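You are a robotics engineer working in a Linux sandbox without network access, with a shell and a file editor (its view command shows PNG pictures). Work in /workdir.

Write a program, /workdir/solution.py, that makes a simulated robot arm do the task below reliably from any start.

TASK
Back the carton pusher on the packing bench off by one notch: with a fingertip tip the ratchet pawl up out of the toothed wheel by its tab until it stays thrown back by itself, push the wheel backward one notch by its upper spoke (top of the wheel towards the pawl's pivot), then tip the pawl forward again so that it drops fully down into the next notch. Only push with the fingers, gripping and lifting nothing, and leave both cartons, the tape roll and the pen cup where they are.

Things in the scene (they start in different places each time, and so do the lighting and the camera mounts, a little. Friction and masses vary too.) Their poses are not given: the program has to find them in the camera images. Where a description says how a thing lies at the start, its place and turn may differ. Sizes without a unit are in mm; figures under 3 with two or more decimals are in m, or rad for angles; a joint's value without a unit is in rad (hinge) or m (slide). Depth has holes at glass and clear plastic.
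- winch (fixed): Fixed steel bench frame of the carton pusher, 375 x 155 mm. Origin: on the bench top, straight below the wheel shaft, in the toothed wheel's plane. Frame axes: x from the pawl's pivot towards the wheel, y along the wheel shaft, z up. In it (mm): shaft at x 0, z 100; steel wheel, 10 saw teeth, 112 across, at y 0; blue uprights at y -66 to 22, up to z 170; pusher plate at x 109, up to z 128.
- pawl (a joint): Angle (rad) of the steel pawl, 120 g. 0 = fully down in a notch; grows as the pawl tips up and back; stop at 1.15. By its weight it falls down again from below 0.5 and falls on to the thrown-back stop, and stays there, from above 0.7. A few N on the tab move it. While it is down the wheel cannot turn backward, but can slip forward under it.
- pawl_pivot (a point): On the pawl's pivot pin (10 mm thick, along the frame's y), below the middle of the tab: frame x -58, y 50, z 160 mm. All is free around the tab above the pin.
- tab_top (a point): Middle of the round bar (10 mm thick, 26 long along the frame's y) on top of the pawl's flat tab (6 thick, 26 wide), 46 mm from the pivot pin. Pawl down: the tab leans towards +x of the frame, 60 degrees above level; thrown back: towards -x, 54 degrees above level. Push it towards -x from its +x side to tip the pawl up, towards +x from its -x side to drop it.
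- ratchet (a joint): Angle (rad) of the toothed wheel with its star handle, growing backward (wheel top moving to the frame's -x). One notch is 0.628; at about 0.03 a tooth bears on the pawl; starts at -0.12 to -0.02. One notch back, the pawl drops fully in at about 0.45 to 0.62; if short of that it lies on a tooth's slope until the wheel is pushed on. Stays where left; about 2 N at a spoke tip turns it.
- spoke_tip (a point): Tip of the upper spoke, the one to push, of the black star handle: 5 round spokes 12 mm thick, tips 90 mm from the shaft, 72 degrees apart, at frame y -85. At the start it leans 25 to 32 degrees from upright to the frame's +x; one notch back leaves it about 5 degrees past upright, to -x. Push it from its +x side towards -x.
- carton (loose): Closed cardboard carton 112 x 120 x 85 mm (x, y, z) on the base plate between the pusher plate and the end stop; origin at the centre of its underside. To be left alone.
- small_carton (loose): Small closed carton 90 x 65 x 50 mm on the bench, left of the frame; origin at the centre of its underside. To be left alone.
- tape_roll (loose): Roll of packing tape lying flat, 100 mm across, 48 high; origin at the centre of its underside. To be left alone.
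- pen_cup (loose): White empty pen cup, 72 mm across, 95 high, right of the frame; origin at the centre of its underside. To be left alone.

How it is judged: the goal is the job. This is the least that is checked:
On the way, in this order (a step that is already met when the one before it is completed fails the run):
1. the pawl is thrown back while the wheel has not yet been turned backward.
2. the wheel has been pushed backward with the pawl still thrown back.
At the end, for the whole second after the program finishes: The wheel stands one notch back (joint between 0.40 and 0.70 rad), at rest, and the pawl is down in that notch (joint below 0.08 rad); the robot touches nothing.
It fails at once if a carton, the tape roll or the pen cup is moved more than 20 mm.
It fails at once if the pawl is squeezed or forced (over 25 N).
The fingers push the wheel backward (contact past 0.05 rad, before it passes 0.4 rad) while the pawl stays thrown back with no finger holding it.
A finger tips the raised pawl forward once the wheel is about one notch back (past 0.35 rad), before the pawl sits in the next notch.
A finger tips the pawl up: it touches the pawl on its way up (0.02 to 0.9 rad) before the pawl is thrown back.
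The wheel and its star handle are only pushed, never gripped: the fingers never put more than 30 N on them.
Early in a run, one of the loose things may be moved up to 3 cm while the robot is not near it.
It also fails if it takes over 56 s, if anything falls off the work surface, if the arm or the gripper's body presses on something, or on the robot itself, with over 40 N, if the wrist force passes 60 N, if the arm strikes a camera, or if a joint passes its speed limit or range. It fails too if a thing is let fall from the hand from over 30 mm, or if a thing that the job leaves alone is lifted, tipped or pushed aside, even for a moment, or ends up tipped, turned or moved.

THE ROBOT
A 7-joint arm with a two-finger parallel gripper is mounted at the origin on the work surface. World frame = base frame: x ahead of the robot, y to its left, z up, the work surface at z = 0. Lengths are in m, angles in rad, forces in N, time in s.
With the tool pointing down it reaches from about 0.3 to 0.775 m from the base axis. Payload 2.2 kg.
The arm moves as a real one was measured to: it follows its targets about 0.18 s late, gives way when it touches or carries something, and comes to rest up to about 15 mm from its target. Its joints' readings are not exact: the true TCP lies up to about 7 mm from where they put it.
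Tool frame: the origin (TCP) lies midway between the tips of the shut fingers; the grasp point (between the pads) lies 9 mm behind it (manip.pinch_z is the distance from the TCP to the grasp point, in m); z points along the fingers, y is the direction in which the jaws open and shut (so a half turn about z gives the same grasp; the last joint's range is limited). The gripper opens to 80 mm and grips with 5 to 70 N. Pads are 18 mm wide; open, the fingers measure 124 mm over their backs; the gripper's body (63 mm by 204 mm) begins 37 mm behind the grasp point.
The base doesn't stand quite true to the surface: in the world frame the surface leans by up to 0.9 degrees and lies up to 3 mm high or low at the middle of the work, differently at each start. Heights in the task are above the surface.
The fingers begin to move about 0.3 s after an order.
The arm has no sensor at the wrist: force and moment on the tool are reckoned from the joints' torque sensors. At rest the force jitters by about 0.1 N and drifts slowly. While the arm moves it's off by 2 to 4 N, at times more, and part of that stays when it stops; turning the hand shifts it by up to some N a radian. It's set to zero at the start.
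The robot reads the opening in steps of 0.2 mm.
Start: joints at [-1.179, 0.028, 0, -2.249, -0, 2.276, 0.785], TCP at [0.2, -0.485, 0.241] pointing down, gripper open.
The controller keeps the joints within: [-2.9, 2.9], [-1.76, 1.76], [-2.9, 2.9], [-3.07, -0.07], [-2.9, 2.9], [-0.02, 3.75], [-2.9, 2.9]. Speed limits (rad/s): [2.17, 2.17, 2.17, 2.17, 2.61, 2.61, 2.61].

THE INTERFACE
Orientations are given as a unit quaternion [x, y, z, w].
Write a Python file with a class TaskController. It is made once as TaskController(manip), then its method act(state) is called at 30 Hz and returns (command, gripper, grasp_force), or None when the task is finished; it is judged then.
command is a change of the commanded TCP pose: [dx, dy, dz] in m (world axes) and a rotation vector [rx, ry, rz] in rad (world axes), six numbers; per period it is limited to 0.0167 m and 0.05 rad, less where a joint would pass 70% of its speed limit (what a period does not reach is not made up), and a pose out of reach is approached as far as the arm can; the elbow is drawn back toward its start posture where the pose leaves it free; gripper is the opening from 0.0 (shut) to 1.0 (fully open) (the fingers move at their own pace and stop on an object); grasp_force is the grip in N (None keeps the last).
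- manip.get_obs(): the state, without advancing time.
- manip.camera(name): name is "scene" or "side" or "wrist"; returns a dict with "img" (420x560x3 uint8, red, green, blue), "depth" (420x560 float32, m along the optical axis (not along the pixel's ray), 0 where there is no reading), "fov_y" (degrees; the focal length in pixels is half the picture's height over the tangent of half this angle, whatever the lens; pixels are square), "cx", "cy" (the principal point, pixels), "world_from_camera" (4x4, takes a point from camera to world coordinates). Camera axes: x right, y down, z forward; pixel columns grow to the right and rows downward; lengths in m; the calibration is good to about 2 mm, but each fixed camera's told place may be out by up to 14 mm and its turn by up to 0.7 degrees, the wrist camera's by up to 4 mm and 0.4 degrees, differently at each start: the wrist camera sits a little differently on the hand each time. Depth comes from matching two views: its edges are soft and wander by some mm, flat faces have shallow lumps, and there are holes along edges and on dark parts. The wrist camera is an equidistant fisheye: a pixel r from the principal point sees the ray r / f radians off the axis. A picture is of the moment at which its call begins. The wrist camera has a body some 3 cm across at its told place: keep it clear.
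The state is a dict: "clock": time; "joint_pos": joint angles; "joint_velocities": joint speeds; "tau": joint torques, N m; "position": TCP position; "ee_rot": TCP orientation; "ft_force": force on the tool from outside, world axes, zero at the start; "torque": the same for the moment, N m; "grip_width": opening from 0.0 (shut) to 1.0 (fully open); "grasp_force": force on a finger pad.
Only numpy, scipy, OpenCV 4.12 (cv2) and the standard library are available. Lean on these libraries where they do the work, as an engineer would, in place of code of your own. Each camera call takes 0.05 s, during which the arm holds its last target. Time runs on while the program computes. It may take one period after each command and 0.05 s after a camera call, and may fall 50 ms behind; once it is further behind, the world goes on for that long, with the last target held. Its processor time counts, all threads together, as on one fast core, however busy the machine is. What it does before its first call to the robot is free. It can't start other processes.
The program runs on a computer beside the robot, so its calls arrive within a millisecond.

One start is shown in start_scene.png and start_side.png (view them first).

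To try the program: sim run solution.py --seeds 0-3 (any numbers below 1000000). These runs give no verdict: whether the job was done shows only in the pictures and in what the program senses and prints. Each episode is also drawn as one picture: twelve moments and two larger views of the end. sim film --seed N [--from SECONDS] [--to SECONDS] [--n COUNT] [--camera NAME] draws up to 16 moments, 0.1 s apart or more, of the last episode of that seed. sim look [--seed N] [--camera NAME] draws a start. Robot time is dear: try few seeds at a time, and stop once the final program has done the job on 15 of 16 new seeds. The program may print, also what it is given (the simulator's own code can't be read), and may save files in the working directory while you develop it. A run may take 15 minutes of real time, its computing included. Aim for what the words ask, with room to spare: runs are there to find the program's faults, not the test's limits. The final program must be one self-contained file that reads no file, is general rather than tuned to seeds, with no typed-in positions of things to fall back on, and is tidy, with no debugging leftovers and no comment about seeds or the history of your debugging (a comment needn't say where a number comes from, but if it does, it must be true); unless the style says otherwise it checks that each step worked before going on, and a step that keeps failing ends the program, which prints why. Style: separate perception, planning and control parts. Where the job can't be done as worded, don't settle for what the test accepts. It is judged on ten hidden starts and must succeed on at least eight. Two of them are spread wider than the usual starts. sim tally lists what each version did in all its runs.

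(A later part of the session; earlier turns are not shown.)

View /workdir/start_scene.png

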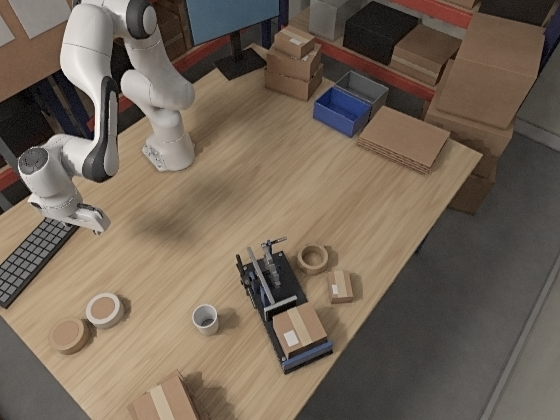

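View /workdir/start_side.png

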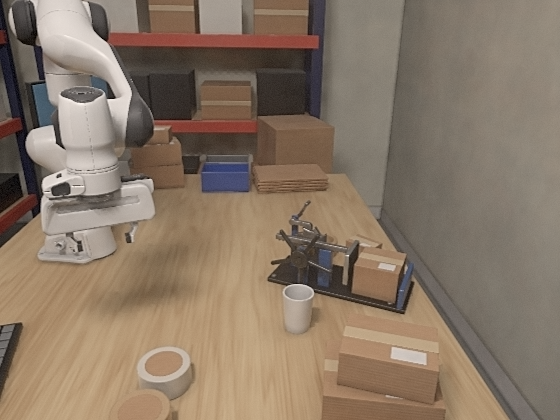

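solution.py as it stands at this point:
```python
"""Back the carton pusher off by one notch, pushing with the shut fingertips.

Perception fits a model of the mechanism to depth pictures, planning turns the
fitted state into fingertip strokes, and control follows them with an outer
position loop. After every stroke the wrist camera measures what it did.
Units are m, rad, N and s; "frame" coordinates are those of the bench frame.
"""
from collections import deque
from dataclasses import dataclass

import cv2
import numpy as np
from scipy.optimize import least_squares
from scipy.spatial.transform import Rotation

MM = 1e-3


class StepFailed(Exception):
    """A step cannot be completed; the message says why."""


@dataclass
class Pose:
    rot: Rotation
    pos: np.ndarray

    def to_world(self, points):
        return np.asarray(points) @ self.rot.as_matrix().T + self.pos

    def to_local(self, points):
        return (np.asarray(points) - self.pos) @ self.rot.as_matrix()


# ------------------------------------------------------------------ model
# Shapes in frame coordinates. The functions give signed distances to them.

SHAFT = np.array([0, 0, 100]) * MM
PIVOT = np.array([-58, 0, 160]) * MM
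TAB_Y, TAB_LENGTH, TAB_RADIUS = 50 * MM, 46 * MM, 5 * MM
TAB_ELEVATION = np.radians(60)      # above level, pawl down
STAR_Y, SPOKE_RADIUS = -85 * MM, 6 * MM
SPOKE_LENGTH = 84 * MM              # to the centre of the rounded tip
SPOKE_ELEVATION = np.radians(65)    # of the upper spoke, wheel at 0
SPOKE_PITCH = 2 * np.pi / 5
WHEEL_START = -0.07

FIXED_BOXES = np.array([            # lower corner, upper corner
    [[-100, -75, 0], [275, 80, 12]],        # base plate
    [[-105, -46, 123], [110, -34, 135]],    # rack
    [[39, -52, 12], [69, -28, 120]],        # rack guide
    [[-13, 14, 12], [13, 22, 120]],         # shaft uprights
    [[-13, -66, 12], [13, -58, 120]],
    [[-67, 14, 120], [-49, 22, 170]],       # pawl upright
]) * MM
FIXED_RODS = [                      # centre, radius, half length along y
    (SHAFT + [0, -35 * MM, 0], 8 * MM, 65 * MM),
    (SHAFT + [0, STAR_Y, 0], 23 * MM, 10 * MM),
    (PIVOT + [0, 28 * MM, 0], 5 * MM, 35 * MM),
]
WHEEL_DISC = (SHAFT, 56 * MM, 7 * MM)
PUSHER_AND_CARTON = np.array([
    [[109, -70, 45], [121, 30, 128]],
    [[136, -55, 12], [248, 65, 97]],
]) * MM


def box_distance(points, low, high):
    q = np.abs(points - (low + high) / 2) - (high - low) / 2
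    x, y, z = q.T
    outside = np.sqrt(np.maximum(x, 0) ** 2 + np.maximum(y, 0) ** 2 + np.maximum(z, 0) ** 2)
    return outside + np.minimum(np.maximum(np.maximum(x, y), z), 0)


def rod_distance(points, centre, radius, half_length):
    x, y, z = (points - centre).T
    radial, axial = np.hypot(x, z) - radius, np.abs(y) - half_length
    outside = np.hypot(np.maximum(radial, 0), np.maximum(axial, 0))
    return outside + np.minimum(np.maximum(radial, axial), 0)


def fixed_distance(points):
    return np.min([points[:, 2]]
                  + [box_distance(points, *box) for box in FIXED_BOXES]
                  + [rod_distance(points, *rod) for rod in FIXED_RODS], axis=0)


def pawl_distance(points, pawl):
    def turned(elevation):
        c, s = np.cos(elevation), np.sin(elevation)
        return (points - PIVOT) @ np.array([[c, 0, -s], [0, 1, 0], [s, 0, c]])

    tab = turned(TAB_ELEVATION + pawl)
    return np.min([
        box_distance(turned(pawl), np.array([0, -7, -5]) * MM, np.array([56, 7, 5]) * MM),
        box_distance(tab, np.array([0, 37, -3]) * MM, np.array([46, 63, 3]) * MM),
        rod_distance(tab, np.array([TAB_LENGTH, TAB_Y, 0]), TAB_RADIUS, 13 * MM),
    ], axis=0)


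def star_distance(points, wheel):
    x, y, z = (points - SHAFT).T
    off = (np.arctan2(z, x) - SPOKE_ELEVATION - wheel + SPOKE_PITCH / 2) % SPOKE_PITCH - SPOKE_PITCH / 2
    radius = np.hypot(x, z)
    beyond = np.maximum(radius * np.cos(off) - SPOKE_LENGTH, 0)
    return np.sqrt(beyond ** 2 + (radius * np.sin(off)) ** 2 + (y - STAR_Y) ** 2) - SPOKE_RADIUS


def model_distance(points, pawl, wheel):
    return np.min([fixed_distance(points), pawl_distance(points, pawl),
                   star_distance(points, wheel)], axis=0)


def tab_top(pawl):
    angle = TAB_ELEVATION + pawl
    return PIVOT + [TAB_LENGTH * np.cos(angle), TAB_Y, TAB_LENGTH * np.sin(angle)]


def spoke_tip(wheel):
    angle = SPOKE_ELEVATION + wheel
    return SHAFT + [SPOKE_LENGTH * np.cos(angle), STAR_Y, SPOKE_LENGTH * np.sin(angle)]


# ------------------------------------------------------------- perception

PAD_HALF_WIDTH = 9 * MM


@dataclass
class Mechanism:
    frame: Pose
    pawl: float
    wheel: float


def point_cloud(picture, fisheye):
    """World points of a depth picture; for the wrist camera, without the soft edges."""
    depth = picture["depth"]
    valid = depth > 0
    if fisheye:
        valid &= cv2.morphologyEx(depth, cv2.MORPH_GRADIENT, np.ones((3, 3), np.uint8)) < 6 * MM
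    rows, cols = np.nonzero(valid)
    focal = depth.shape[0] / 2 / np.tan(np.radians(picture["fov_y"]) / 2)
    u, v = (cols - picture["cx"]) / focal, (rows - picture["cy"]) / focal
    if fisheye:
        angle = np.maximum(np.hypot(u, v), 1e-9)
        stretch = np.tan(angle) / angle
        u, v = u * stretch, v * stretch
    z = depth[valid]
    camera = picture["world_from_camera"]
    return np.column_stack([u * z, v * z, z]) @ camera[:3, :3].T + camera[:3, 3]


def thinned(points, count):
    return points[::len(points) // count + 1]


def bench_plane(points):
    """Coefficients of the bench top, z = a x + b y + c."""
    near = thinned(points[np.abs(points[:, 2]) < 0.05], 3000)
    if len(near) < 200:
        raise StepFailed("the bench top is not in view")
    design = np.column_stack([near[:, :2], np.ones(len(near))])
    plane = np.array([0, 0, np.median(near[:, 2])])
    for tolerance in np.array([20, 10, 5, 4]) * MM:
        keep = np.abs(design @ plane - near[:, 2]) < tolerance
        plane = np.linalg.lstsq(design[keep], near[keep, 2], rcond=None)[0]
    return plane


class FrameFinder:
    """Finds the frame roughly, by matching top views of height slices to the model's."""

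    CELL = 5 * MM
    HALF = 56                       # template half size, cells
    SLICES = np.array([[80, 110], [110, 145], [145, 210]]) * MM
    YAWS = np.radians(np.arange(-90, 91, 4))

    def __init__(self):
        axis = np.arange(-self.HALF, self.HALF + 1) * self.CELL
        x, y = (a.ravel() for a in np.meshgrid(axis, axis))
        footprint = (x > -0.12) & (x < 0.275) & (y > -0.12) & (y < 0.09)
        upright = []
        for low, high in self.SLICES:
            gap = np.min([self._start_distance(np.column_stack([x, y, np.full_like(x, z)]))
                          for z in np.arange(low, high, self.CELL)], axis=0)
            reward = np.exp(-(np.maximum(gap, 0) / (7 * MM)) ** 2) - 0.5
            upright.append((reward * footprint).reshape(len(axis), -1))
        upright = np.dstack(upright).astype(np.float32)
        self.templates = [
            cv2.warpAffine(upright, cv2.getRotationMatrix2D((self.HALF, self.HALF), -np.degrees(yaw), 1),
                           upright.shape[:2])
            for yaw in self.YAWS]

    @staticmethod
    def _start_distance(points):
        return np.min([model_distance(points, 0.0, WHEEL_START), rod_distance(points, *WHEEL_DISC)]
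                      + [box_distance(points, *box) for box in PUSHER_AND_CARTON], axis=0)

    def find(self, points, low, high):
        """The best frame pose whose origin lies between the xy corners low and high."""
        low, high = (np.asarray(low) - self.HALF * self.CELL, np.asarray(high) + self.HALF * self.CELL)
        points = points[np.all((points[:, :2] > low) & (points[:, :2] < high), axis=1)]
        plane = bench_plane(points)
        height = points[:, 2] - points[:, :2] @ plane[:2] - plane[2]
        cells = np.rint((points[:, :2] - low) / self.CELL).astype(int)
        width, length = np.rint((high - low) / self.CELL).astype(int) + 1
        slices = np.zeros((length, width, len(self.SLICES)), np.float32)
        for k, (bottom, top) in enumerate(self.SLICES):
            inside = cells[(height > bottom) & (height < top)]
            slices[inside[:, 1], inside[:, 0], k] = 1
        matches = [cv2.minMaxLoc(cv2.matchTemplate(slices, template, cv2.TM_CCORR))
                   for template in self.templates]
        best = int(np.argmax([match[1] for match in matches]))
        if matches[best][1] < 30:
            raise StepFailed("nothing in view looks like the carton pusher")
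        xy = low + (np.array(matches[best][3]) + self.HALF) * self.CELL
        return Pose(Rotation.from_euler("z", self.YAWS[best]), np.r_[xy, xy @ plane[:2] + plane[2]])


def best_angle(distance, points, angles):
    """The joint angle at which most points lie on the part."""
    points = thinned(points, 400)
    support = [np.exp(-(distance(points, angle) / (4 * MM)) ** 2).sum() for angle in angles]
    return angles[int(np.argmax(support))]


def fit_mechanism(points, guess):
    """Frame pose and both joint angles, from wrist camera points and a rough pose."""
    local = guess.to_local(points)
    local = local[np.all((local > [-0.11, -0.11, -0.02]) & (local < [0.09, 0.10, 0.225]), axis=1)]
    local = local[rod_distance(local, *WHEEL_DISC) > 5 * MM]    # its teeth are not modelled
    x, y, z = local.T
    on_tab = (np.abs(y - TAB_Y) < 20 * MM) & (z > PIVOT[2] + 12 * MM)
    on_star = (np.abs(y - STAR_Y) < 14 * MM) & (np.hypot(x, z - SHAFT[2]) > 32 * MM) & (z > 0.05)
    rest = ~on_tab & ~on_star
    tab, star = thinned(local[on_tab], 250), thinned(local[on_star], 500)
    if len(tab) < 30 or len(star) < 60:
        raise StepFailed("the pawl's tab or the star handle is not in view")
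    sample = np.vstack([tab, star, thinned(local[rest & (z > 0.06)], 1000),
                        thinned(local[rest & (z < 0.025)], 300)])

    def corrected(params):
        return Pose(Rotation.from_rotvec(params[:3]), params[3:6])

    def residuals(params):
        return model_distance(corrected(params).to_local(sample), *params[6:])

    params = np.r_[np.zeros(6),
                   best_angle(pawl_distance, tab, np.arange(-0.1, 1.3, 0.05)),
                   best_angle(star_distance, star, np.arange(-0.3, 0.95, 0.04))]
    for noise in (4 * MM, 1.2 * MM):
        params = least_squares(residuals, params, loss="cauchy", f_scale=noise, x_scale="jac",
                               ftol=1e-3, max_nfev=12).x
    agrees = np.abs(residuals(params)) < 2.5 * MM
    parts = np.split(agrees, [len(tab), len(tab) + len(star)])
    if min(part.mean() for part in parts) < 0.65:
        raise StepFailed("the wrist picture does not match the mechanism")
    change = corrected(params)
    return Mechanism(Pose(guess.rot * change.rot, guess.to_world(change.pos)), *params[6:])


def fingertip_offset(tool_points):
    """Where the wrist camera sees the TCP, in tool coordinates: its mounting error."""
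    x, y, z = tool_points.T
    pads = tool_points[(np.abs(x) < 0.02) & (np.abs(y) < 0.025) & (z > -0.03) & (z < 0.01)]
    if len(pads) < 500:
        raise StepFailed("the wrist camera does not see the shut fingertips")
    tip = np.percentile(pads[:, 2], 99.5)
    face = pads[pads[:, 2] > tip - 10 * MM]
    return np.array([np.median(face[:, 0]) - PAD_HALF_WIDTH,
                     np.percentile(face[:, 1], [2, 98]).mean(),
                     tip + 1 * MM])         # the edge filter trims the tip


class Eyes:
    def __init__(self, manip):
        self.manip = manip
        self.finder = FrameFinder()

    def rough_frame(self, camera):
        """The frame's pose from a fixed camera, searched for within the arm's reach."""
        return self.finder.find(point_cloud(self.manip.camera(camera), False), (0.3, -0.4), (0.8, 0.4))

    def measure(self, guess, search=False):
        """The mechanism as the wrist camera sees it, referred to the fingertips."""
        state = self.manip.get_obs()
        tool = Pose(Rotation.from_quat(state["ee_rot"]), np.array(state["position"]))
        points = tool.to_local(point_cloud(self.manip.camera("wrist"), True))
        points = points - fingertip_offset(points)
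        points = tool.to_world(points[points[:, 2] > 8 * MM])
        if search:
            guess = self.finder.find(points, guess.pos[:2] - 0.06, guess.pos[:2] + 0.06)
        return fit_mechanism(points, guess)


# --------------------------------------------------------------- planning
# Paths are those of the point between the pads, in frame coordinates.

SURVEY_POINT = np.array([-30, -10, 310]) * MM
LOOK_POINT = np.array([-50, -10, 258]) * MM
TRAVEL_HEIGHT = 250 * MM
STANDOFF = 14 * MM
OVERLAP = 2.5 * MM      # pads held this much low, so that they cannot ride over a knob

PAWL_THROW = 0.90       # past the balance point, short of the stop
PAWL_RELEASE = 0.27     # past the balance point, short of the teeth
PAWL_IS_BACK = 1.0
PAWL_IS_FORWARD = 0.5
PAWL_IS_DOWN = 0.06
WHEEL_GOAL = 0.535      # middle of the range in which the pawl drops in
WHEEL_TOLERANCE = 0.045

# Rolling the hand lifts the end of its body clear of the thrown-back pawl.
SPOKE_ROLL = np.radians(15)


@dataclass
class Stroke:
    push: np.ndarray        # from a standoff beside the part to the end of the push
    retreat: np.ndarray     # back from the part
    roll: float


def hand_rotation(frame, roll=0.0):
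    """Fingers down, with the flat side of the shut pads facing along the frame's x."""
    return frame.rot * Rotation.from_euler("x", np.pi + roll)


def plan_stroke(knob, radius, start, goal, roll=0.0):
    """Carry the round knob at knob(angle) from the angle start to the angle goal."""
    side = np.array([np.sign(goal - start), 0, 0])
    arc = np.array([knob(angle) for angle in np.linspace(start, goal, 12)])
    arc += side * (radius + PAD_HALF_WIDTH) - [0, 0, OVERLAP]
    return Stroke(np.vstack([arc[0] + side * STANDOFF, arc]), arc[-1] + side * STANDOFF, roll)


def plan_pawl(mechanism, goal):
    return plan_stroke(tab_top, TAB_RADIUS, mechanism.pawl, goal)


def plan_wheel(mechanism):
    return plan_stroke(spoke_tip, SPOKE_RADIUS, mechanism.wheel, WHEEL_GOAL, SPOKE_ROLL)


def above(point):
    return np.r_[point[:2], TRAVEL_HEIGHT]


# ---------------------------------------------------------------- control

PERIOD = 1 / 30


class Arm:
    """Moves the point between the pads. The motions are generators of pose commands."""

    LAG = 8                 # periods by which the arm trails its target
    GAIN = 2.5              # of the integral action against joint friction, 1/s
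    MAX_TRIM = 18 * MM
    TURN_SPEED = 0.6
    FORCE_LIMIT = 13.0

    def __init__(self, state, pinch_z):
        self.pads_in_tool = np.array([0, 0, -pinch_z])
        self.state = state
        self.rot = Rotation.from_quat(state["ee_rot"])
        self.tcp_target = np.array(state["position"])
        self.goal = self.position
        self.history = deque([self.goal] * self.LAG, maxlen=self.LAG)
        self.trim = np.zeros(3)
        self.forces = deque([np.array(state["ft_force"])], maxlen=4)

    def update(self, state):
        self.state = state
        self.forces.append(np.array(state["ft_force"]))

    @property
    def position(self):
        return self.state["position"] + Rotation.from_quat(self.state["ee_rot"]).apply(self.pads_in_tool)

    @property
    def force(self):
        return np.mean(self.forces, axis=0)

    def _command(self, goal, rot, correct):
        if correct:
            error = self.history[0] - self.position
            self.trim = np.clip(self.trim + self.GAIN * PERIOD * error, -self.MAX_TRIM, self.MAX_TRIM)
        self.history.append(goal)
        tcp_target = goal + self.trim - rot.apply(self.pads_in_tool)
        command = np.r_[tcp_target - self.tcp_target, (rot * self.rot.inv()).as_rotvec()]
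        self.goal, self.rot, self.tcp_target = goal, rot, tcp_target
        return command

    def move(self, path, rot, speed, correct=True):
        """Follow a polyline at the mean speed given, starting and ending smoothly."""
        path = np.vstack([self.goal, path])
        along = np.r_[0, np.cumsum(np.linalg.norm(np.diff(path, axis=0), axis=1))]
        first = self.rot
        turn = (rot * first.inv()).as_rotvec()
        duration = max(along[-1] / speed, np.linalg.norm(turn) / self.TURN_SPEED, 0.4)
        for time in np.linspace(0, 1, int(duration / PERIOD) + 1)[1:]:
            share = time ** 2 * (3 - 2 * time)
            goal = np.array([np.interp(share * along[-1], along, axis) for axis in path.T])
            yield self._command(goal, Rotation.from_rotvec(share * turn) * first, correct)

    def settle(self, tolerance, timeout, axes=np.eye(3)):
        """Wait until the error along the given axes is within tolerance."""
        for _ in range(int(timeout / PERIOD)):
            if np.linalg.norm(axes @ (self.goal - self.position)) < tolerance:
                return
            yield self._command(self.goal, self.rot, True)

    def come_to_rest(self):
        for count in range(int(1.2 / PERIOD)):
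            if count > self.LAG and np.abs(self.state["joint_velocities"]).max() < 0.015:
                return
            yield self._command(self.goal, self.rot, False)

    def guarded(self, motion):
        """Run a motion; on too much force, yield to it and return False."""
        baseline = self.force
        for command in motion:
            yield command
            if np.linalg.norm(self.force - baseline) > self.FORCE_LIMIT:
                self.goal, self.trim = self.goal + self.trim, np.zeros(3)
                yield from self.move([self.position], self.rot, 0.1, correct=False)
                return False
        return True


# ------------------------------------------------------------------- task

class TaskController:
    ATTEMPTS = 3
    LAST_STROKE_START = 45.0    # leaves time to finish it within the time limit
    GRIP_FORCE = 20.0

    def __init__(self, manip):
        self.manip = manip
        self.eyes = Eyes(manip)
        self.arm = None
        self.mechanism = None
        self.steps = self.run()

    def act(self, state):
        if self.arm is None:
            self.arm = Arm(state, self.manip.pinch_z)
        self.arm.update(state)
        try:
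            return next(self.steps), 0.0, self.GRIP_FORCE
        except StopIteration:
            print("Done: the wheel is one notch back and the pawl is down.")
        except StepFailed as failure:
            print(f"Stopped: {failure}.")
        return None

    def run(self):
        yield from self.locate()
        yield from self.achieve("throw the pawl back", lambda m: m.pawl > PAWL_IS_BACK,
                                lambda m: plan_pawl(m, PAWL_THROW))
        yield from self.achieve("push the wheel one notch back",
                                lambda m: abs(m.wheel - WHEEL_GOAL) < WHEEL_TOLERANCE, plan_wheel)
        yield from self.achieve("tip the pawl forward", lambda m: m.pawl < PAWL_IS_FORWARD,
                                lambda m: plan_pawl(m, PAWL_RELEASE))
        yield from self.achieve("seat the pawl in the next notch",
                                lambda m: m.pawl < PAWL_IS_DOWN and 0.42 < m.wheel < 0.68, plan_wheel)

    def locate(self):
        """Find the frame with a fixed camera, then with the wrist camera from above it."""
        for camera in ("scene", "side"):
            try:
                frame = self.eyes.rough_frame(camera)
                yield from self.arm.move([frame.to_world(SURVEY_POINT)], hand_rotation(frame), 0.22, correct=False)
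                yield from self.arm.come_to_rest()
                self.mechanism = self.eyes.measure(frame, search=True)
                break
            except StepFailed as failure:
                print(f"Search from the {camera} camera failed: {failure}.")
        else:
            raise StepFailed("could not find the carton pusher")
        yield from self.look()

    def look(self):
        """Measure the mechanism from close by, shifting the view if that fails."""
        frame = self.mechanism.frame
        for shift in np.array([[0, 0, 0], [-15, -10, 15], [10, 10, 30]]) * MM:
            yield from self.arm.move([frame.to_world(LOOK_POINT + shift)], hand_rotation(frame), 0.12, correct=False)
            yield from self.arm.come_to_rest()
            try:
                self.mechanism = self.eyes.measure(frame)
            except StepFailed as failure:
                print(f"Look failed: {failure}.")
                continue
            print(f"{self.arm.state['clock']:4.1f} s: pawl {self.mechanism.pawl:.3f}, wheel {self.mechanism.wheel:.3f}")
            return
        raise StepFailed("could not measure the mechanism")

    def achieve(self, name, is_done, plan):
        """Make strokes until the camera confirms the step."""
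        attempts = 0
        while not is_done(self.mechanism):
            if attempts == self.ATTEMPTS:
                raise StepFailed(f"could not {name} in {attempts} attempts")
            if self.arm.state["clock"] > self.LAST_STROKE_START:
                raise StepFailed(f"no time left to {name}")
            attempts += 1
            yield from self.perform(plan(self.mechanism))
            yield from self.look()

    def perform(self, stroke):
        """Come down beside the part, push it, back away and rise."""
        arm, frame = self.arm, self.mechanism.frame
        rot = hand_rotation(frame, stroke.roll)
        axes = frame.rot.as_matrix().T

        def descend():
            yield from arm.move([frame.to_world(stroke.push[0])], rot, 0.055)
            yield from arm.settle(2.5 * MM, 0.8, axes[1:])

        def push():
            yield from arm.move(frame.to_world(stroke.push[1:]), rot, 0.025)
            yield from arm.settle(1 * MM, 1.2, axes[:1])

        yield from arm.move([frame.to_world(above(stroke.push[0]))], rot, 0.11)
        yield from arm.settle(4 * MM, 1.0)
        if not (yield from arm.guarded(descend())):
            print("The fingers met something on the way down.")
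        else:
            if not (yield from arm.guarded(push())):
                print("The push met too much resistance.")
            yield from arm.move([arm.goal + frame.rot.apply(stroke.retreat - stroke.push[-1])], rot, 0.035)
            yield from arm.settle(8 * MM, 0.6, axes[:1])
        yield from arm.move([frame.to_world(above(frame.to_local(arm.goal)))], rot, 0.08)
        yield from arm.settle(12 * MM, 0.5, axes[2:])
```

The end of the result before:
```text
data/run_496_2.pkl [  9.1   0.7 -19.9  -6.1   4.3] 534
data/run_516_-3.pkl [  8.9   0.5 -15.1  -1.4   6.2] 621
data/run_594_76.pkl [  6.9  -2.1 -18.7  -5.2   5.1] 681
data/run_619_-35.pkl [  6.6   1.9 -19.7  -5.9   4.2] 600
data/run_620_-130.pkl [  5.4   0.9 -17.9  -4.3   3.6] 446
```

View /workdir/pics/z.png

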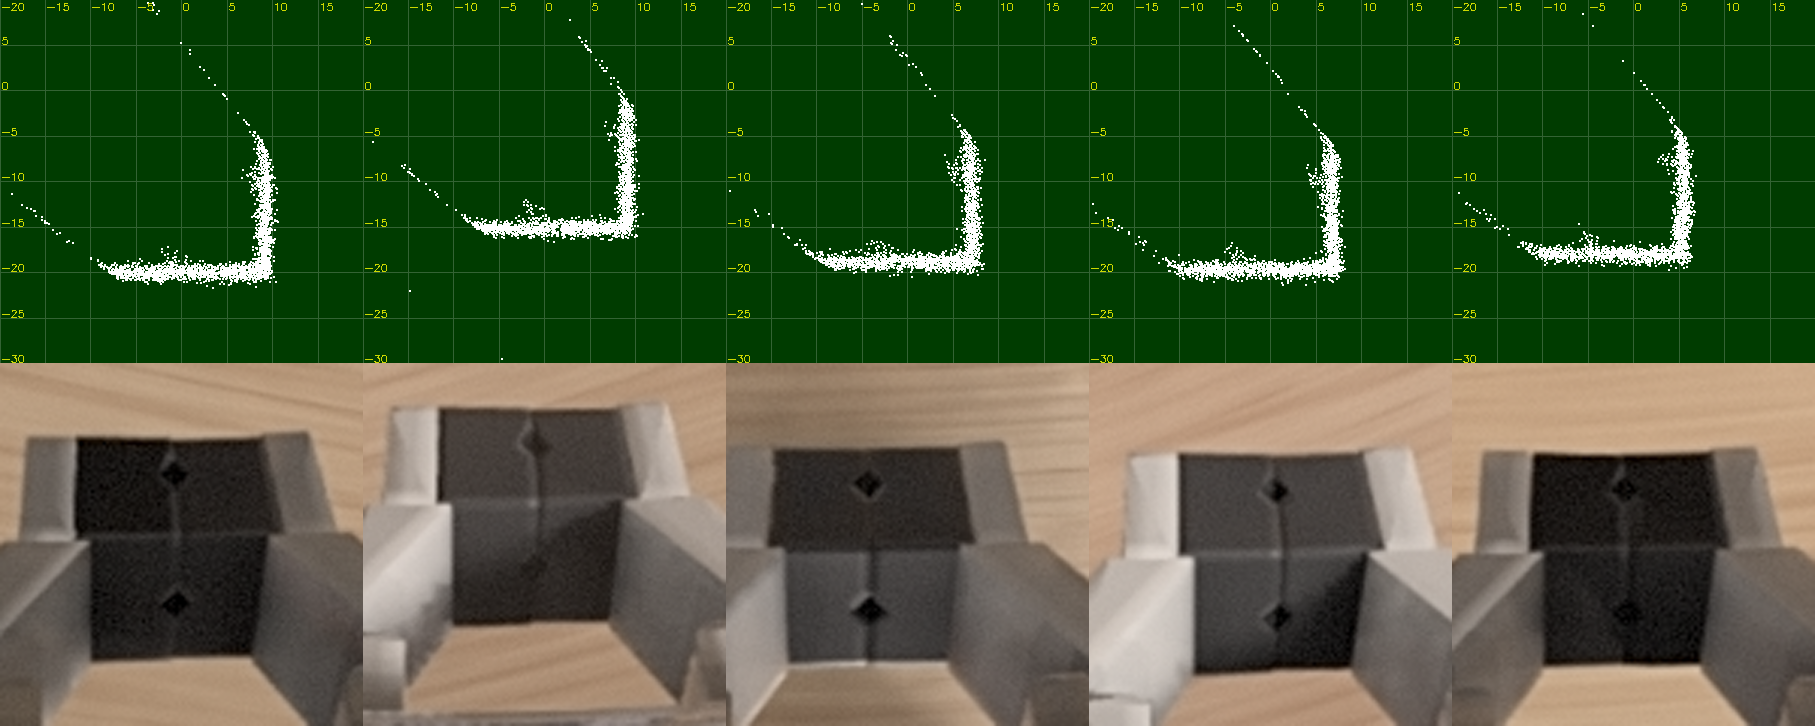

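```bash
cd /workdir; python3 - <<'E'
s=open('solution.py').read()
a=s.index("def fingertip_offset");b=s.index("class Eyes")
s=s[:a]+'''def fingertip_offset(tool_points):
    """The wrist camera's mounting error: where it sees the TCP, in tool coordinates.

    It is read off the two faces of the shut pads that the camera sees: their side and their top.
    """
    x, y, z = tool_points.T
    pads = tool_points[(np.abs(x) < 0.02) & (np.abs(y) < 0.025) & (z > -0.03) & (z < 0.01)]
    if len(pads) < 500:
        raise StepFailed("the wrist camera does not see the fingertips")
    side = pads[pads[:, 2] > np.percentile(pads[:, 2], 99.5) - 10 * MM]
    centre = [np.median(side[:, 0]) - PAD_HALF_WIDTH, np.percentile(side[:, 1], [2, 98]).mean()]
    top = pads[np.all(np.abs(pads[:, :2] - centre) < 5 * MM, axis=1)]
    if len(top) < 50:
        raise StepFailed("the wrist camera does not see the pads shut")
    return np.r_[centre, np.median(top[:, 2]) + PAD_HEIGHT]


'''+s[b:]
s=s.replace("PAD_HALF_WIDTH = 9 * MM\n","PAD_HALF_WIDTH = 9 * MM\nPAD_HEIGHT = 18 * MM\n")
s=s.replace("OVERLAP = 2.5 * MM      # pads held this much low, so that they cannot ride over a knob\n","OVERLAP = 2 * MM        # the pads are held this much low, against riding over a knob\nGIVE = 2 * MM           # a pushed part stops about this far short of the geometry\n")
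s=s.replace("(radius + PAD_HALF_WIDTH) - [0, 0, OVERLAP]","(radius + PAD_HALF_WIDTH - GIVE) - [0, 0, OVERLAP]")
s=s.replace("STANDOFF = 14 * MM","STANDOFF = 16 * MM")
s=s.replace("WHEEL_TOLERANCE = 0.045","WHEEL_TOLERANCE = 0.05\nWHEEL_IN_NOTCH = (0.43, 0.67)")
a=s.index("def plan_pawl");b=s.index("def above")
s=s[:a]+'''def plan_throw(mechanism):
    return plan_stroke(tab_top, TAB_RADIUS, mechanism.pawl, PAWL_THROW)


def plan_release(mechanism):
    return plan_stroke(tab_top, TAB_RADIUS, mechanism.pawl, PAWL_RELEASE)


def plan_wheel(mechanism):
    return plan_stroke(spoke_tip, SPOKE_RADIUS, mechanism.wheel, WHEEL_GOAL, SPOKE_ROLL)


def plan_back_off(mechanism):
    """The wheel is only pushed while the pawl is out of its way."""
    return plan_wheel(mechanism) if is_thrown_back(mechanism) else plan_throw(mechanism)


def is_thrown_back(mechanism):
    return mechanism.pawl > PAWL_IS_BACK


def is_backed_off(mechanism):
    return is_thrown_back(mechanism) and abs(mechanism.wheel - WHEEL_GOAL) < WHEEL_TOLERANCE


def is_released(mechanism):
    return mechanism.pawl < PAWL_IS_FORWARD


def is_seated(mechanism):
    return mechanism.pawl < PAWL_IS_DOWN and WHEEL_IN_NOTCH[0] < mechanism.wheel < WHEEL_IN_NOTCH[1]


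STEPS = [                   # name, check, plan
    ("throw the pawl back", is_thrown_back, plan_throw),
    ("push the wheel one notch back", is_backed_off, plan_back_off),
    ("tip the pawl forward", is_released, plan_release),
    ("seat the pawl in the next notch", is_seated, plan_wheel),
]


'''+s[b:]
a=s.index('        yield from self.achieve("throw');b=s.index("    def locate")
s=s[:a]+"        for step in STEPS:\n            yield from self.achieve(*step)\n\n"+s[b:]
s=s.replace("self.steps = self.run()","self.commands = self.run()").replace("next(self.steps)","next(self.commands)")
open('solution.py','w').write(s)
E
cat > fault.py <<'E'

_ps=plan_stroke; _n=[0]
def plan_stroke(knob,r,start,goal,roll=0.0):
    _n[0]+=1
    goal=FAULTS.get(_n[0],goal)
    return _ps(knob,r,start,goal,roll)
E
(cat solution.py dbg_tail.py fault.py; echo "FAULTS={1:0.35,3:0.68}") > f1.py
(cat solution.py dbg_tail.py fault.py; echo "FAULTS={2:0.37}; WHEEL_TOLERANCE=0.25") > f2.py
sim run f1.py --seeds 5; sim run f2.py --seeds 6
```

```text
seed 5: ran (47.0 s, 0.57 s of it while the program computed)
  peaks (forces smoothed over 0.04 s; joint_speed as a share of its limit): {'wrist_N': 4.25, 'joint_speed': 0.35}
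  printed:
     6.0 s: pawl 0.004, wheel -0.065
    12.3 s: pawl -0.000, wheel -0.064
    19.5 s: pawl 1.142, wheel -0.064
    30.0 s: pawl 1.141, wheel 0.689
    38.2 s: pawl 1.135, wheel 0.495
    45.5 s: pawl 0.003, wheel 0.494
    Done: the wheel is one notch back and the pawl is down.
    frame 496_84 [-0.1 -1.  12.2] tip [2.2 1.4 1.7]
seed 5 drawn, picture: /workdir/pics/film_13_5.png
1 run
seed 6: ran (39.46 s, 0.54 s of it while the program computed)
  peaks (forces smoothed over 0.04 s; joint_speed as a share of its limit): {'wrist_N': 3.9, 'joint_speed': 0.3}
  printed:
     6.0 s: pawl -0.010, wheel -0.056
    13.2 s: pawl 1.134, wheel -0.057
    23.0 s: pawl 1.137, wheel 0.356
    30.3 s: pawl 0.069, wheel 0.356
    38.0 s: pawl -0.009, wheel 0.535
    Done: the wheel is one notch back and the pawl is down.
    frame 573_4 [-0.5 -0.1  1.6] tip [ 0.2  1.7 -3.4]
seed 6 drawn, picture: /workdir/pics/film_14_6.png
1 run
```

```bash
cd /workdir; python3 - <<'E'
s=open('solution.py').read()
a=s.index("OVERLAP = 2");b=s.index("PAWL_THROW =")
s=s[:a]+"""# Along x this makes up for the offset between seen and actual contact; along z
# it holds the pads a little low, so that they do not ride over a knob.
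AIM_OFFSET = np.array([-2, 0, -2]) * MM

"""+s[b:]
s=s.replace("(radius + PAD_HALF_WIDTH - GIVE) - [0, 0, OVERLAP]","(radius + PAD_HALF_WIDTH) + AIM_OFFSET")
s=s.replace("STANDOFF = 16 * MM","STANDOFF = 15 * MM").replace("PAWL_RELEASE = 0.27","PAWL_RELEASE = 0.28")
s=s.replace("PAWL_IS_DOWN = 0.06","PAWL_IS_DOWN = 0.045").replace("(0.43, 0.67)","(0.46, 0.67)")
open('solution.py','w').write(s)
E
sim run solution.py --seeds 100-107
```

```text
seed 100: ran (32.26 s, 0.46 s of it while the program computed)
  peaks (forces smoothed over 0.04 s; joint_speed as a share of its limit): {'wrist_N': 3.87, 'joint_speed': 0.28}
  printed:
     6.4 s: pawl 0.005, wheel -0.018
    13.5 s: pawl 1.141, wheel -0.019
    23.8 s: pawl 1.143, wheel 0.532
    30.9 s: pawl 0.005, wheel 0.529
    Done: the wheel is one notch back and the pawl is down.
seed 101: ran (31.22 s, 0.45 s of it while the program computed)
  peaks (forces smoothed over 0.04 s; joint_speed as a share of its limit): {'wrist_N': 3.74, 'joint_speed': 0.36}
  printed:
     6.0 s: pawl -0.003, wheel -0.067
    13.5 s: pawl 1.138, wheel -0.069
    22.8 s: pawl 1.144, wheel 0.527
    29.9 s: pawl 0.003, wheel 0.526
    Done: the wheel is one notch back and the pawl is down.
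seed 102: ran (30.55 s, 0.45 s of it while the program computed)
  peaks (forces smoothed over 0.04 s; joint_speed as a share of its limit): {'wrist_N': 3.97, 'joint_speed': 0.32}
  printed:
     5.9 s: pawl 0.004, wheel -0.027
    13.0 s: pawl 1.141, wheel -0.027
    22.1 s: pawl 1.138, wheel 0.528
    29.2 s: pawl 0.005, wheel 0.530
    Done: the wheel is one notch back and the pawl is down.
seed 103: ran (30.33 s, 0.4 s of it while the program computed)
  peaks (forces smoothed over 0.04 s; joint_speed as a share of its limit): {'wrist_N': 4.01, 'joint_speed': 0.34}
  printed:
     5.3 s: pawl -0.008, wheel -0.100
    12.4 s: pawl 1.139, wheel -0.101
    21.9 s: pawl 1.141, wheel 0.536
    29.0 s: pawl -0.004, wheel 0.533
    Done: the wheel is one notch back and the pawl is down.
seed 104: ran (31.45 s, 0.42 s of it while the program computed)
  peaks (forces smoothed over 0.04 s; joint_speed as a share of its limit): {'wrist_N': 4.08, 'joint_speed': 0.32}
  printed:
     6.3 s: pawl 0.002, wheel -0.063
    13.4 s: pawl 1.141, wheel -0.063
    22.9 s: pawl 1.139, wheel 0.522
    30.1 s: pawl 0.007, wheel 0.521
    Done: the wheel is one notch back and the pawl is down.
seed 105: ran (32.85 s, 0.48 s of it while the program computed)
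  peaks (forces smoothed over 0.04 s; joint_speed as a share of its limit): {'wrist_N': 4.23, 'joint_speed': 0.32}
  printed:
     6.5 s: pawl -0.001, wheel -0.047
    13.7 s: pawl 1.140, wheel -0.046
    24.2 s: pawl 1.139, wheel 0.518
    31.4 s: pawl -0.002, wheel 0.517
    Done: the wheel is one notch back and the pawl is down.
seed 106: ran (31.61 s, 0.44 s of it while the program computed)
  peaks (forces smoothed over 0.04 s; joint_speed as a share of its limit): {'wrist_N': 4.04, 'joint_speed': 0.3}
  printed:
     5.3 s: pawl 0.005, wheel -0.113
    12.5 s: pawl 1.148, wheel -0.114
    23.2 s: pawl 1.138, wheel 0.528
    30.3 s: pawl 0.005, wheel 0.529
    Done: the wheel is one notch back and the pawl is down.
seed 107: ran (31.24 s, 0.47 s of it while the program computed)
  peaks (forces smoothed over 0.04 s; joint_speed as a share of its limit): {'wrist_N': 3.96, 'joint_speed': 0.38}
  printed:
     6.1 s: pawl 0.004, wheel -0.088
    13.3 s: pawl 1.140, wheel -0.091
    22.9 s: pawl 1.142, wheel 0.524
    29.8 s: pawl 0.003, wheel 0.522
    Done: the wheel is one notch back and the pawl is down.
seed 100 drawn, picture: /workdir/pics/film_22_100.png
seed 101 drawn, picture: /workdir/pics/film_22_101.png
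seed 102 drawn, picture: /workdir/pics/film_22_102.png
seed 103 drawn, picture: /workdir/pics/film_22_103.png
seed 104 drawn, picture: /workdir/pics/film_22_104.png
seed 105 drawn, picture: /workdir/pics/film_22_105.png
seed 106 drawn, picture: /workdir/pics/film_22_106.png
seed 107 drawn, picture: /workdir/pics/film_22_107.png
8 run
```

```bash
cd /workdir; sim film --seed 105 --from 8 --to 30 --n 16 --camera wrist; sim film --seed 105 --from 17 --to 22 --n 6 --camera side; cat > t2.py <<'E'
import pickle,glob
from solution import *
ff=FrameFinder();rng=np.random.default_rng(0);bad=n=0
class M:
    def get_obs(s):return s.v['st']
    def camera(s,n):return s.v
m=M();e=Eyes(m);worst=[]
for f in sorted(glob.glob('data/run_*.pkl')):
    V,L=pickle.load(open(f,'rb'));q,p=L[-1][4][:2];yaw=Rotation.from_quat(q).as_euler('xyz')[2]
    P=point_cloud(V[0],False);f0=ff.find(P,(.3,-.4),(.8,.4));print(f,((f0.pos-p)*1000).round(),np.degrees(f0.rot.as_rotvec()[2]-yaw).round(1))
    loc=f0.to_local(P);own=(loc[:,0]>-.15)&(loc[:,0]<.3)&(abs(loc[:,1])<.27)&(loc[:,2]>.02)
    for i in range(6):
        g=Pose(Rotation.from_euler('z',rng.uniform(-1,1)),np.r_[rng.uniform(.4,.7),rng.uniform(-.25,.25),f0.pos[2]])
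        Q=P.copy();Q[own]=g.to_world(loc[own]);r=ff.find(Q,(.3,-.4),(.8,.4));n+=1
        bad+=np.linalg.norm((r.pos-g.pos)[:2])>.015 or (r.rot*g.rot.inv()).magnitude()>.09
        m.v=V[1];r=e.measure(Pose(Rotation.from_euler('z',yaw),p+np.r_[rng.uniform(-.045,.045,2),0]),True);worst.append(np.linalg.norm(r.frame.pos-p))
print(bad,n,max(worst))
E
python3 t2.py
```

```text
picture: /workdir/pics/part_0_105.png
picture: /workdir/pics/part_1_105.png
data/run_496_2.pkl [-11.   3. -11.] -2.4
data/run_496_84.pkl [-16.  -4.  -5.] -2.2
data/run_516_-3.pkl [-16.   8.  10.] -2.5
data/run_573_4.pkl [2. 6. 2.] 0.4
data/run_594_76.pkl [ 1.  9. -5.] -2.1
data/run_619_-35.pkl [-14.  10.  16.] -1.0
data/run_620_-130.pkl [-10.  25.  -2.] 0.5
0 42 0.004376702283636274
```

View /workdir/pics/part_0_105.png

View /workdir/pics/part_1_105.png

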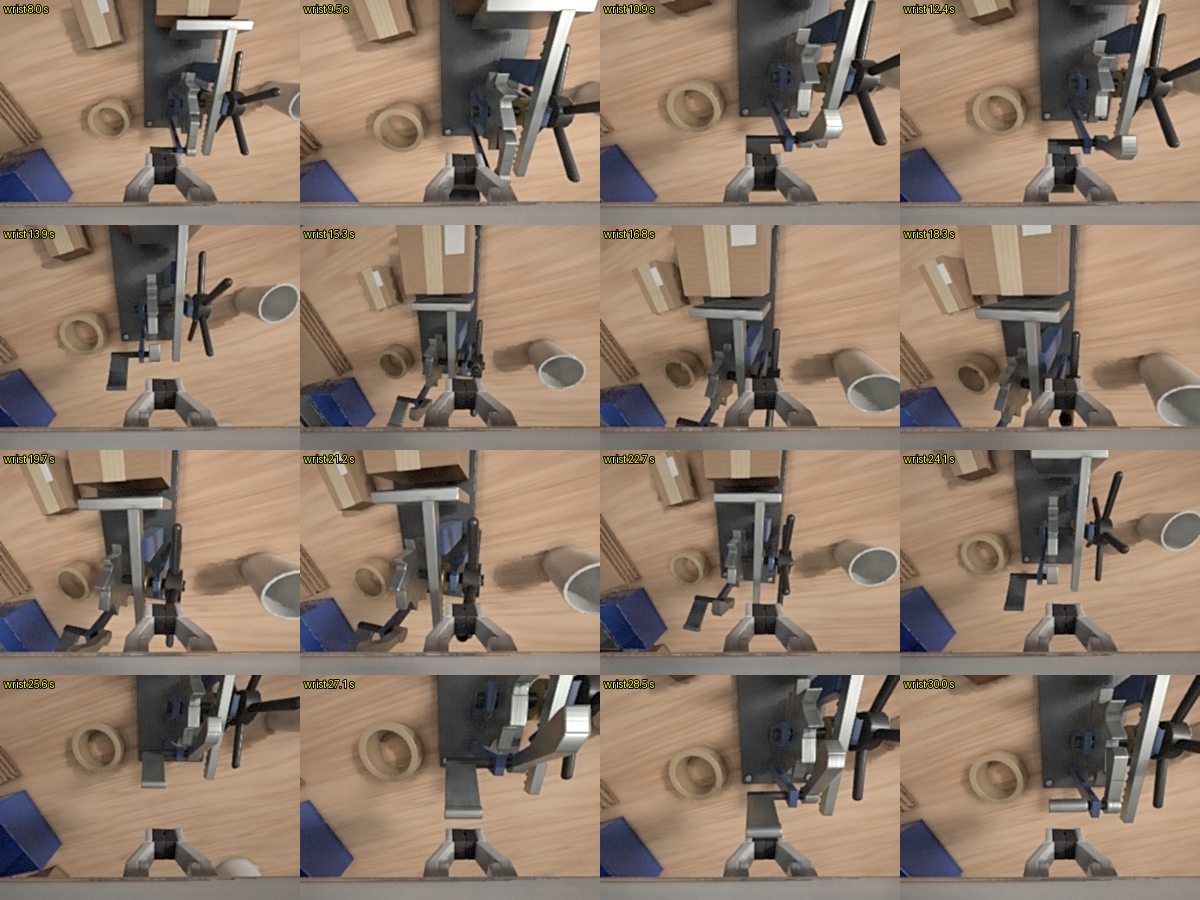

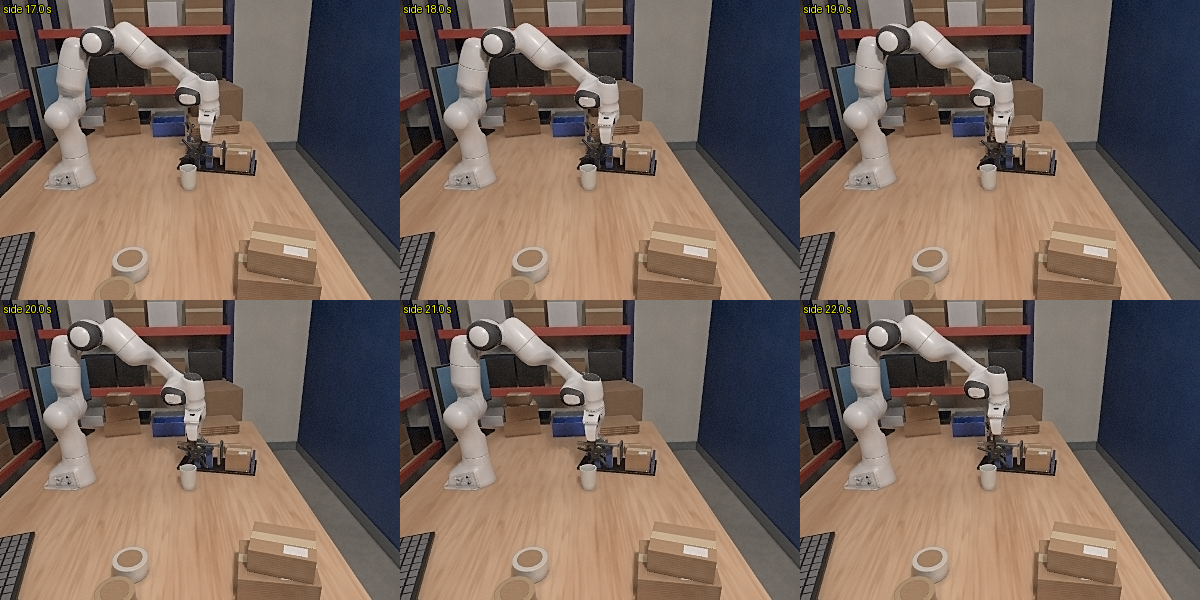

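```bash
cd /workdir; sim run solution.py --seeds 108-115 | grep -v drawn; sim tally; sed -n '/- planning/,/- control/p' solution.py
```

```text
seed 108: ran (32.85 s, 0.38 s of it while the program computed)
  peaks (forces smoothed over 0.04 s; joint_speed as a share of its limit): {'wrist_N': 4.41, 'joint_speed': 0.31}
  printed:
     6.5 s: pawl 0.001, wheel -0.111
    13.7 s: pawl 1.139, wheel -0.112
    24.4 s: pawl 1.142, wheel 0.536
    31.5 s: pawl 0.011, wheel 0.535
    Done: the wheel is one notch back and the pawl is down.
seed 109: ran (34.33 s, 0.39 s of it while the program computed)
  peaks (forces smoothed over 0.04 s; joint_speed as a share of its limit): {'wrist_N': 4.23, 'joint_speed': 0.29}
  printed:
     7.0 s: pawl -0.003, wheel -0.069
    14.7 s: pawl 1.137, wheel -0.067
    25.4 s: pawl 1.137, wheel 0.523
    33.0 s: pawl -0.004, wheel 0.524
    Done: the wheel is one notch back and the pawl is down.
seed 110: ran (31.77 s, 0.44 s of it while the program computed)
  peaks (forces smoothed over 0.04 s; joint_speed as a share of its limit): {'wrist_N': 4.05, 'joint_speed': 0.37}
  printed:
     6.2 s: pawl 0.011, wheel -0.035
    13.5 s: pawl 1.140, wheel -0.036
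    23.3 s: pawl 1.142, wheel 0.533
    30.4 s: pawl 0.007, wheel 0.534
    Done: the wheel is one notch back and the pawl is down.
seed 111: ran (31.39 s, 0.49 s of it while the program computed)
  peaks (forces smoothed over 0.04 s; joint_speed as a share of its limit): {'wrist_N': 3.83, 'joint_speed': 0.41}
  printed:
     6.3 s: pawl -0.002, wheel -0.036
    13.6 s: pawl 1.135, wheel -0.036
    23.0 s: pawl 1.144, wheel 0.523
    30.0 s: pawl -0.000, wheel 0.525
    Done: the wheel is one notch back and the pawl is down.
seed 112: ran (34.09 s, 0.46 s of it while the program computed)
  peaks (forces smoothed over 0.04 s; joint_speed as a share of its limit): {'wrist_N': 4.33, 'joint_speed': 0.32}
  printed:
     6.4 s: pawl -0.000, wheel -0.109
    13.9 s: pawl 1.142, wheel -0.108
    25.1 s: pawl 1.131, wheel 0.517
    32.7 s: pawl -0.003, wheel 0.517
    Done: the wheel is one notch back and the pawl is down.
seed 113: ran (31.81 s, 0.47 s of it while the program computed)
  peaks (forces smoothed over 0.04 s; joint_speed as a share of its limit): {'wrist_N': 4.13, 'joint_speed': 0.31}
  printed:
     5.6 s: pawl 0.003, wheel -0.034
    12.9 s: pawl 1.143, wheel -0.034
    23.2 s: pawl 1.137, wheel 0.534
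    30.5 s: pawl 0.005, wheel 0.530
    Done: the wheel is one notch back and the pawl is down.
seed 114: ran (30.33 s, 0.47 s of it while the program computed)
  peaks (forces smoothed over 0.04 s; joint_speed as a share of its limit): {'wrist_N': 4.03, 'joint_speed': 0.29}
  printed:
     5.5 s: pawl 0.010, wheel -0.068
    12.6 s: pawl 1.139, wheel -0.069
    21.8 s: pawl 1.139, wheel 0.524
    29.0 s: pawl 0.007, wheel 0.521
    Done: the wheel is one notch back and the pawl is down.
seed 115: ran (32.47 s, 0.44 s of it while the program computed)
  peaks (forces smoothed over 0.04 s; joint_speed as a share of its limit): {'wrist_N': 4.53, 'joint_speed': 0.3}
  printed:
     6.3 s: pawl -0.004, wheel -0.097
    13.4 s: pawl 1.139, wheel -0.098
    24.0 s: pawl 1.134, wheel 0.524
    31.1 s: pawl -0.008, wheel 0.527
    Done: the wheel is one notch back and the pawl is down.
8 run
version 1, grab.py: 6 runs, on seeds 0-5; peak wrist force 0 N, highest fall 0 mm, largest shift of a thing to be left alone 0 mm
version 2, grab2.py: 1 runs, on seeds 0; peak wrist force 1 N, highest fall 0 mm, largest shift of a thing to be left alone 0 mm
version 3, dbg.py: 1 runs, on seeds 0; peak wrist force 5 N, highest fall 0 mm, largest shift of a thing to be left alone 0 mm
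version 4, dbg.py: 4 runs, on seeds 1-4; peak wrist force 6 N, highest fall 0 mm, largest shift of a thing to be left alone 0 mm
version 5, f1.py: 1 runs, on seeds 5; peak wrist force 4 N, highest fall 0 mm, largest shift of a thing to be left alone 0 mm
version 6, f2.py: 1 runs, on seeds 6; peak wrist force 4 N, highest fall 0 mm, largest shift of a thing to be left alone 0 mm
version 7, solution.py as it stands: 16 runs, on seeds 100-115; peak wrist force 4 N, highest fall 0 mm, largest shift of a thing to be left alone 0 mm
# --------------------------------------------------------------- planning
# Paths are those of the point between the pads, in frame coordinates.

SURVEY_POINT = np.array([-30, -10, 310]) * MM
LOOK_POINT = np.array([-50, -10, 258]) * MM
TRAVEL_HEIGHT = 250 * MM
STANDOFF = 15 * MM
# Along x this makes up for the offset between seen and actual contact; along z
# it holds the pads a little low, so that they do not ride over a knob.
AIM_OFFSET = np.array([-2, 0, -2]) * MM

PAWL_THROW = 0.90       # past the balance point, short of the stop
PAWL_RELEASE = 0.28     # past the balance point, short of the teeth
PAWL_IS_BACK = 1.0
PAWL_IS_FORWARD = 0.5
PAWL_IS_DOWN = 0.045
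WHEEL_GOAL = 0.535      # middle of the range in which the pawl drops in
WHEEL_TOLERANCE = 0.05
WHEEL_IN_NOTCH = (0.46, 0.67)

# Rolling the hand lifts the end of its body clear of the thrown-back pawl.
SPOKE_ROLL = np.radians(15)


@dataclass
class Stroke:
    push: np.ndarray        # from a standoff beside the part to the end of the push
    retreat: np.ndarray     # back from the part
    roll: float


def hand_rotation(frame, roll=0.0):
    """Fingers down, with the flat side of the shut pads facing along the frame's x."""
    return frame.rot * Rotation.from_euler("x", np.pi + roll)


def plan_stroke(knob, radius, start, goal, roll=0.0):
    """Carry the round knob at knob(angle) from the angle start to the angle goal."""
    side = np.array([np.sign(goal - start), 0, 0])
    arc = np.array([knob(angle) for angle in np.linspace(start, goal, 12)])
    arc += side * (radius + PAD_HALF_WIDTH) + AIM_OFFSET
    return Stroke(np.vstack([arc[0] + side * STANDOFF, arc]), arc[-1] + side * STANDOFF, roll)


def plan_throw(mechanism):
    return plan_stroke(tab_top, TAB_RADIUS, mechanism.pawl, PAWL_THROW)


def plan_release(mechanism):
    return plan_stroke(tab_top, TAB_RADIUS, mechanism.pawl, PAWL_RELEASE)


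def plan_wheel(mechanism):
    return plan_stroke(spoke_tip, SPOKE_RADIUS, mechanism.wheel, WHEEL_GOAL, SPOKE_ROLL)


def plan_back_off(mechanism):
    """The wheel is only pushed while the pawl is out of its way."""
    return plan_wheel(mechanism) if is_thrown_back(mechanism) else plan_throw(mechanism)


def is_thrown_back(mechanism):
    return mechanism.pawl > PAWL_IS_BACK


def is_backed_off(mechanism):
    return is_thrown_back(mechanism) and abs(mechanism.wheel - WHEEL_GOAL) < WHEEL_TOLERANCE


def is_released(mechanism):
    return mechanism.pawl < PAWL_IS_FORWARD


def is_seated(mechanism):
    return mechanism.pawl < PAWL_IS_DOWN and WHEEL_IN_NOTCH[0] < mechanism.wheel < WHEEL_IN_NOTCH[1]


STEPS = [                   # name, check, plan
    ("throw the pawl back", is_thrown_back, plan_throw),
    ("push the wheel one notch back", is_backed_off, plan_back_off),
    ("tip the pawl forward", is_released, plan_release),
    ("seat the pawl in the next notch", is_seated, plan_wheel),
]


def above(point):
    return np.r_[point[:2], TRAVEL_HEIGHT]


# ---------------------------------------------------------------- control
```

View /workdir/pics/film_30_109.png

```bash
cd /workdir; ls pics | grep _109; mkdir -p dev; mv a?.py t?.py f?.py fault.py dbg*.py grab*.py pl.py util.py data dev/; rm -rf __pycache__; ls
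```

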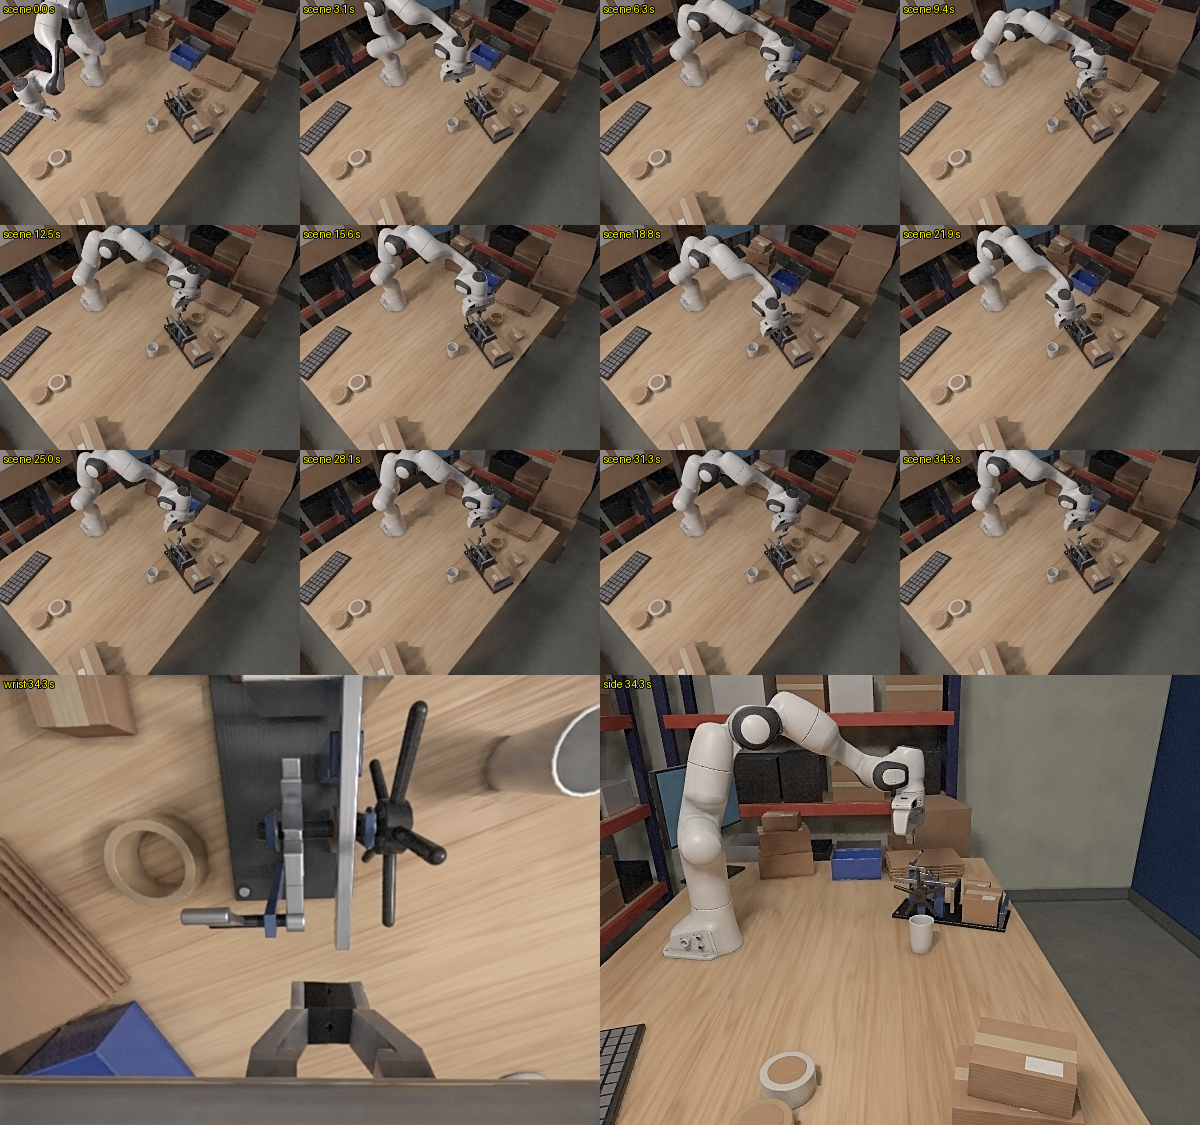

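```text
film_30_109.png
dev
pics
solution.py
start_scene.png
start_side.png
```

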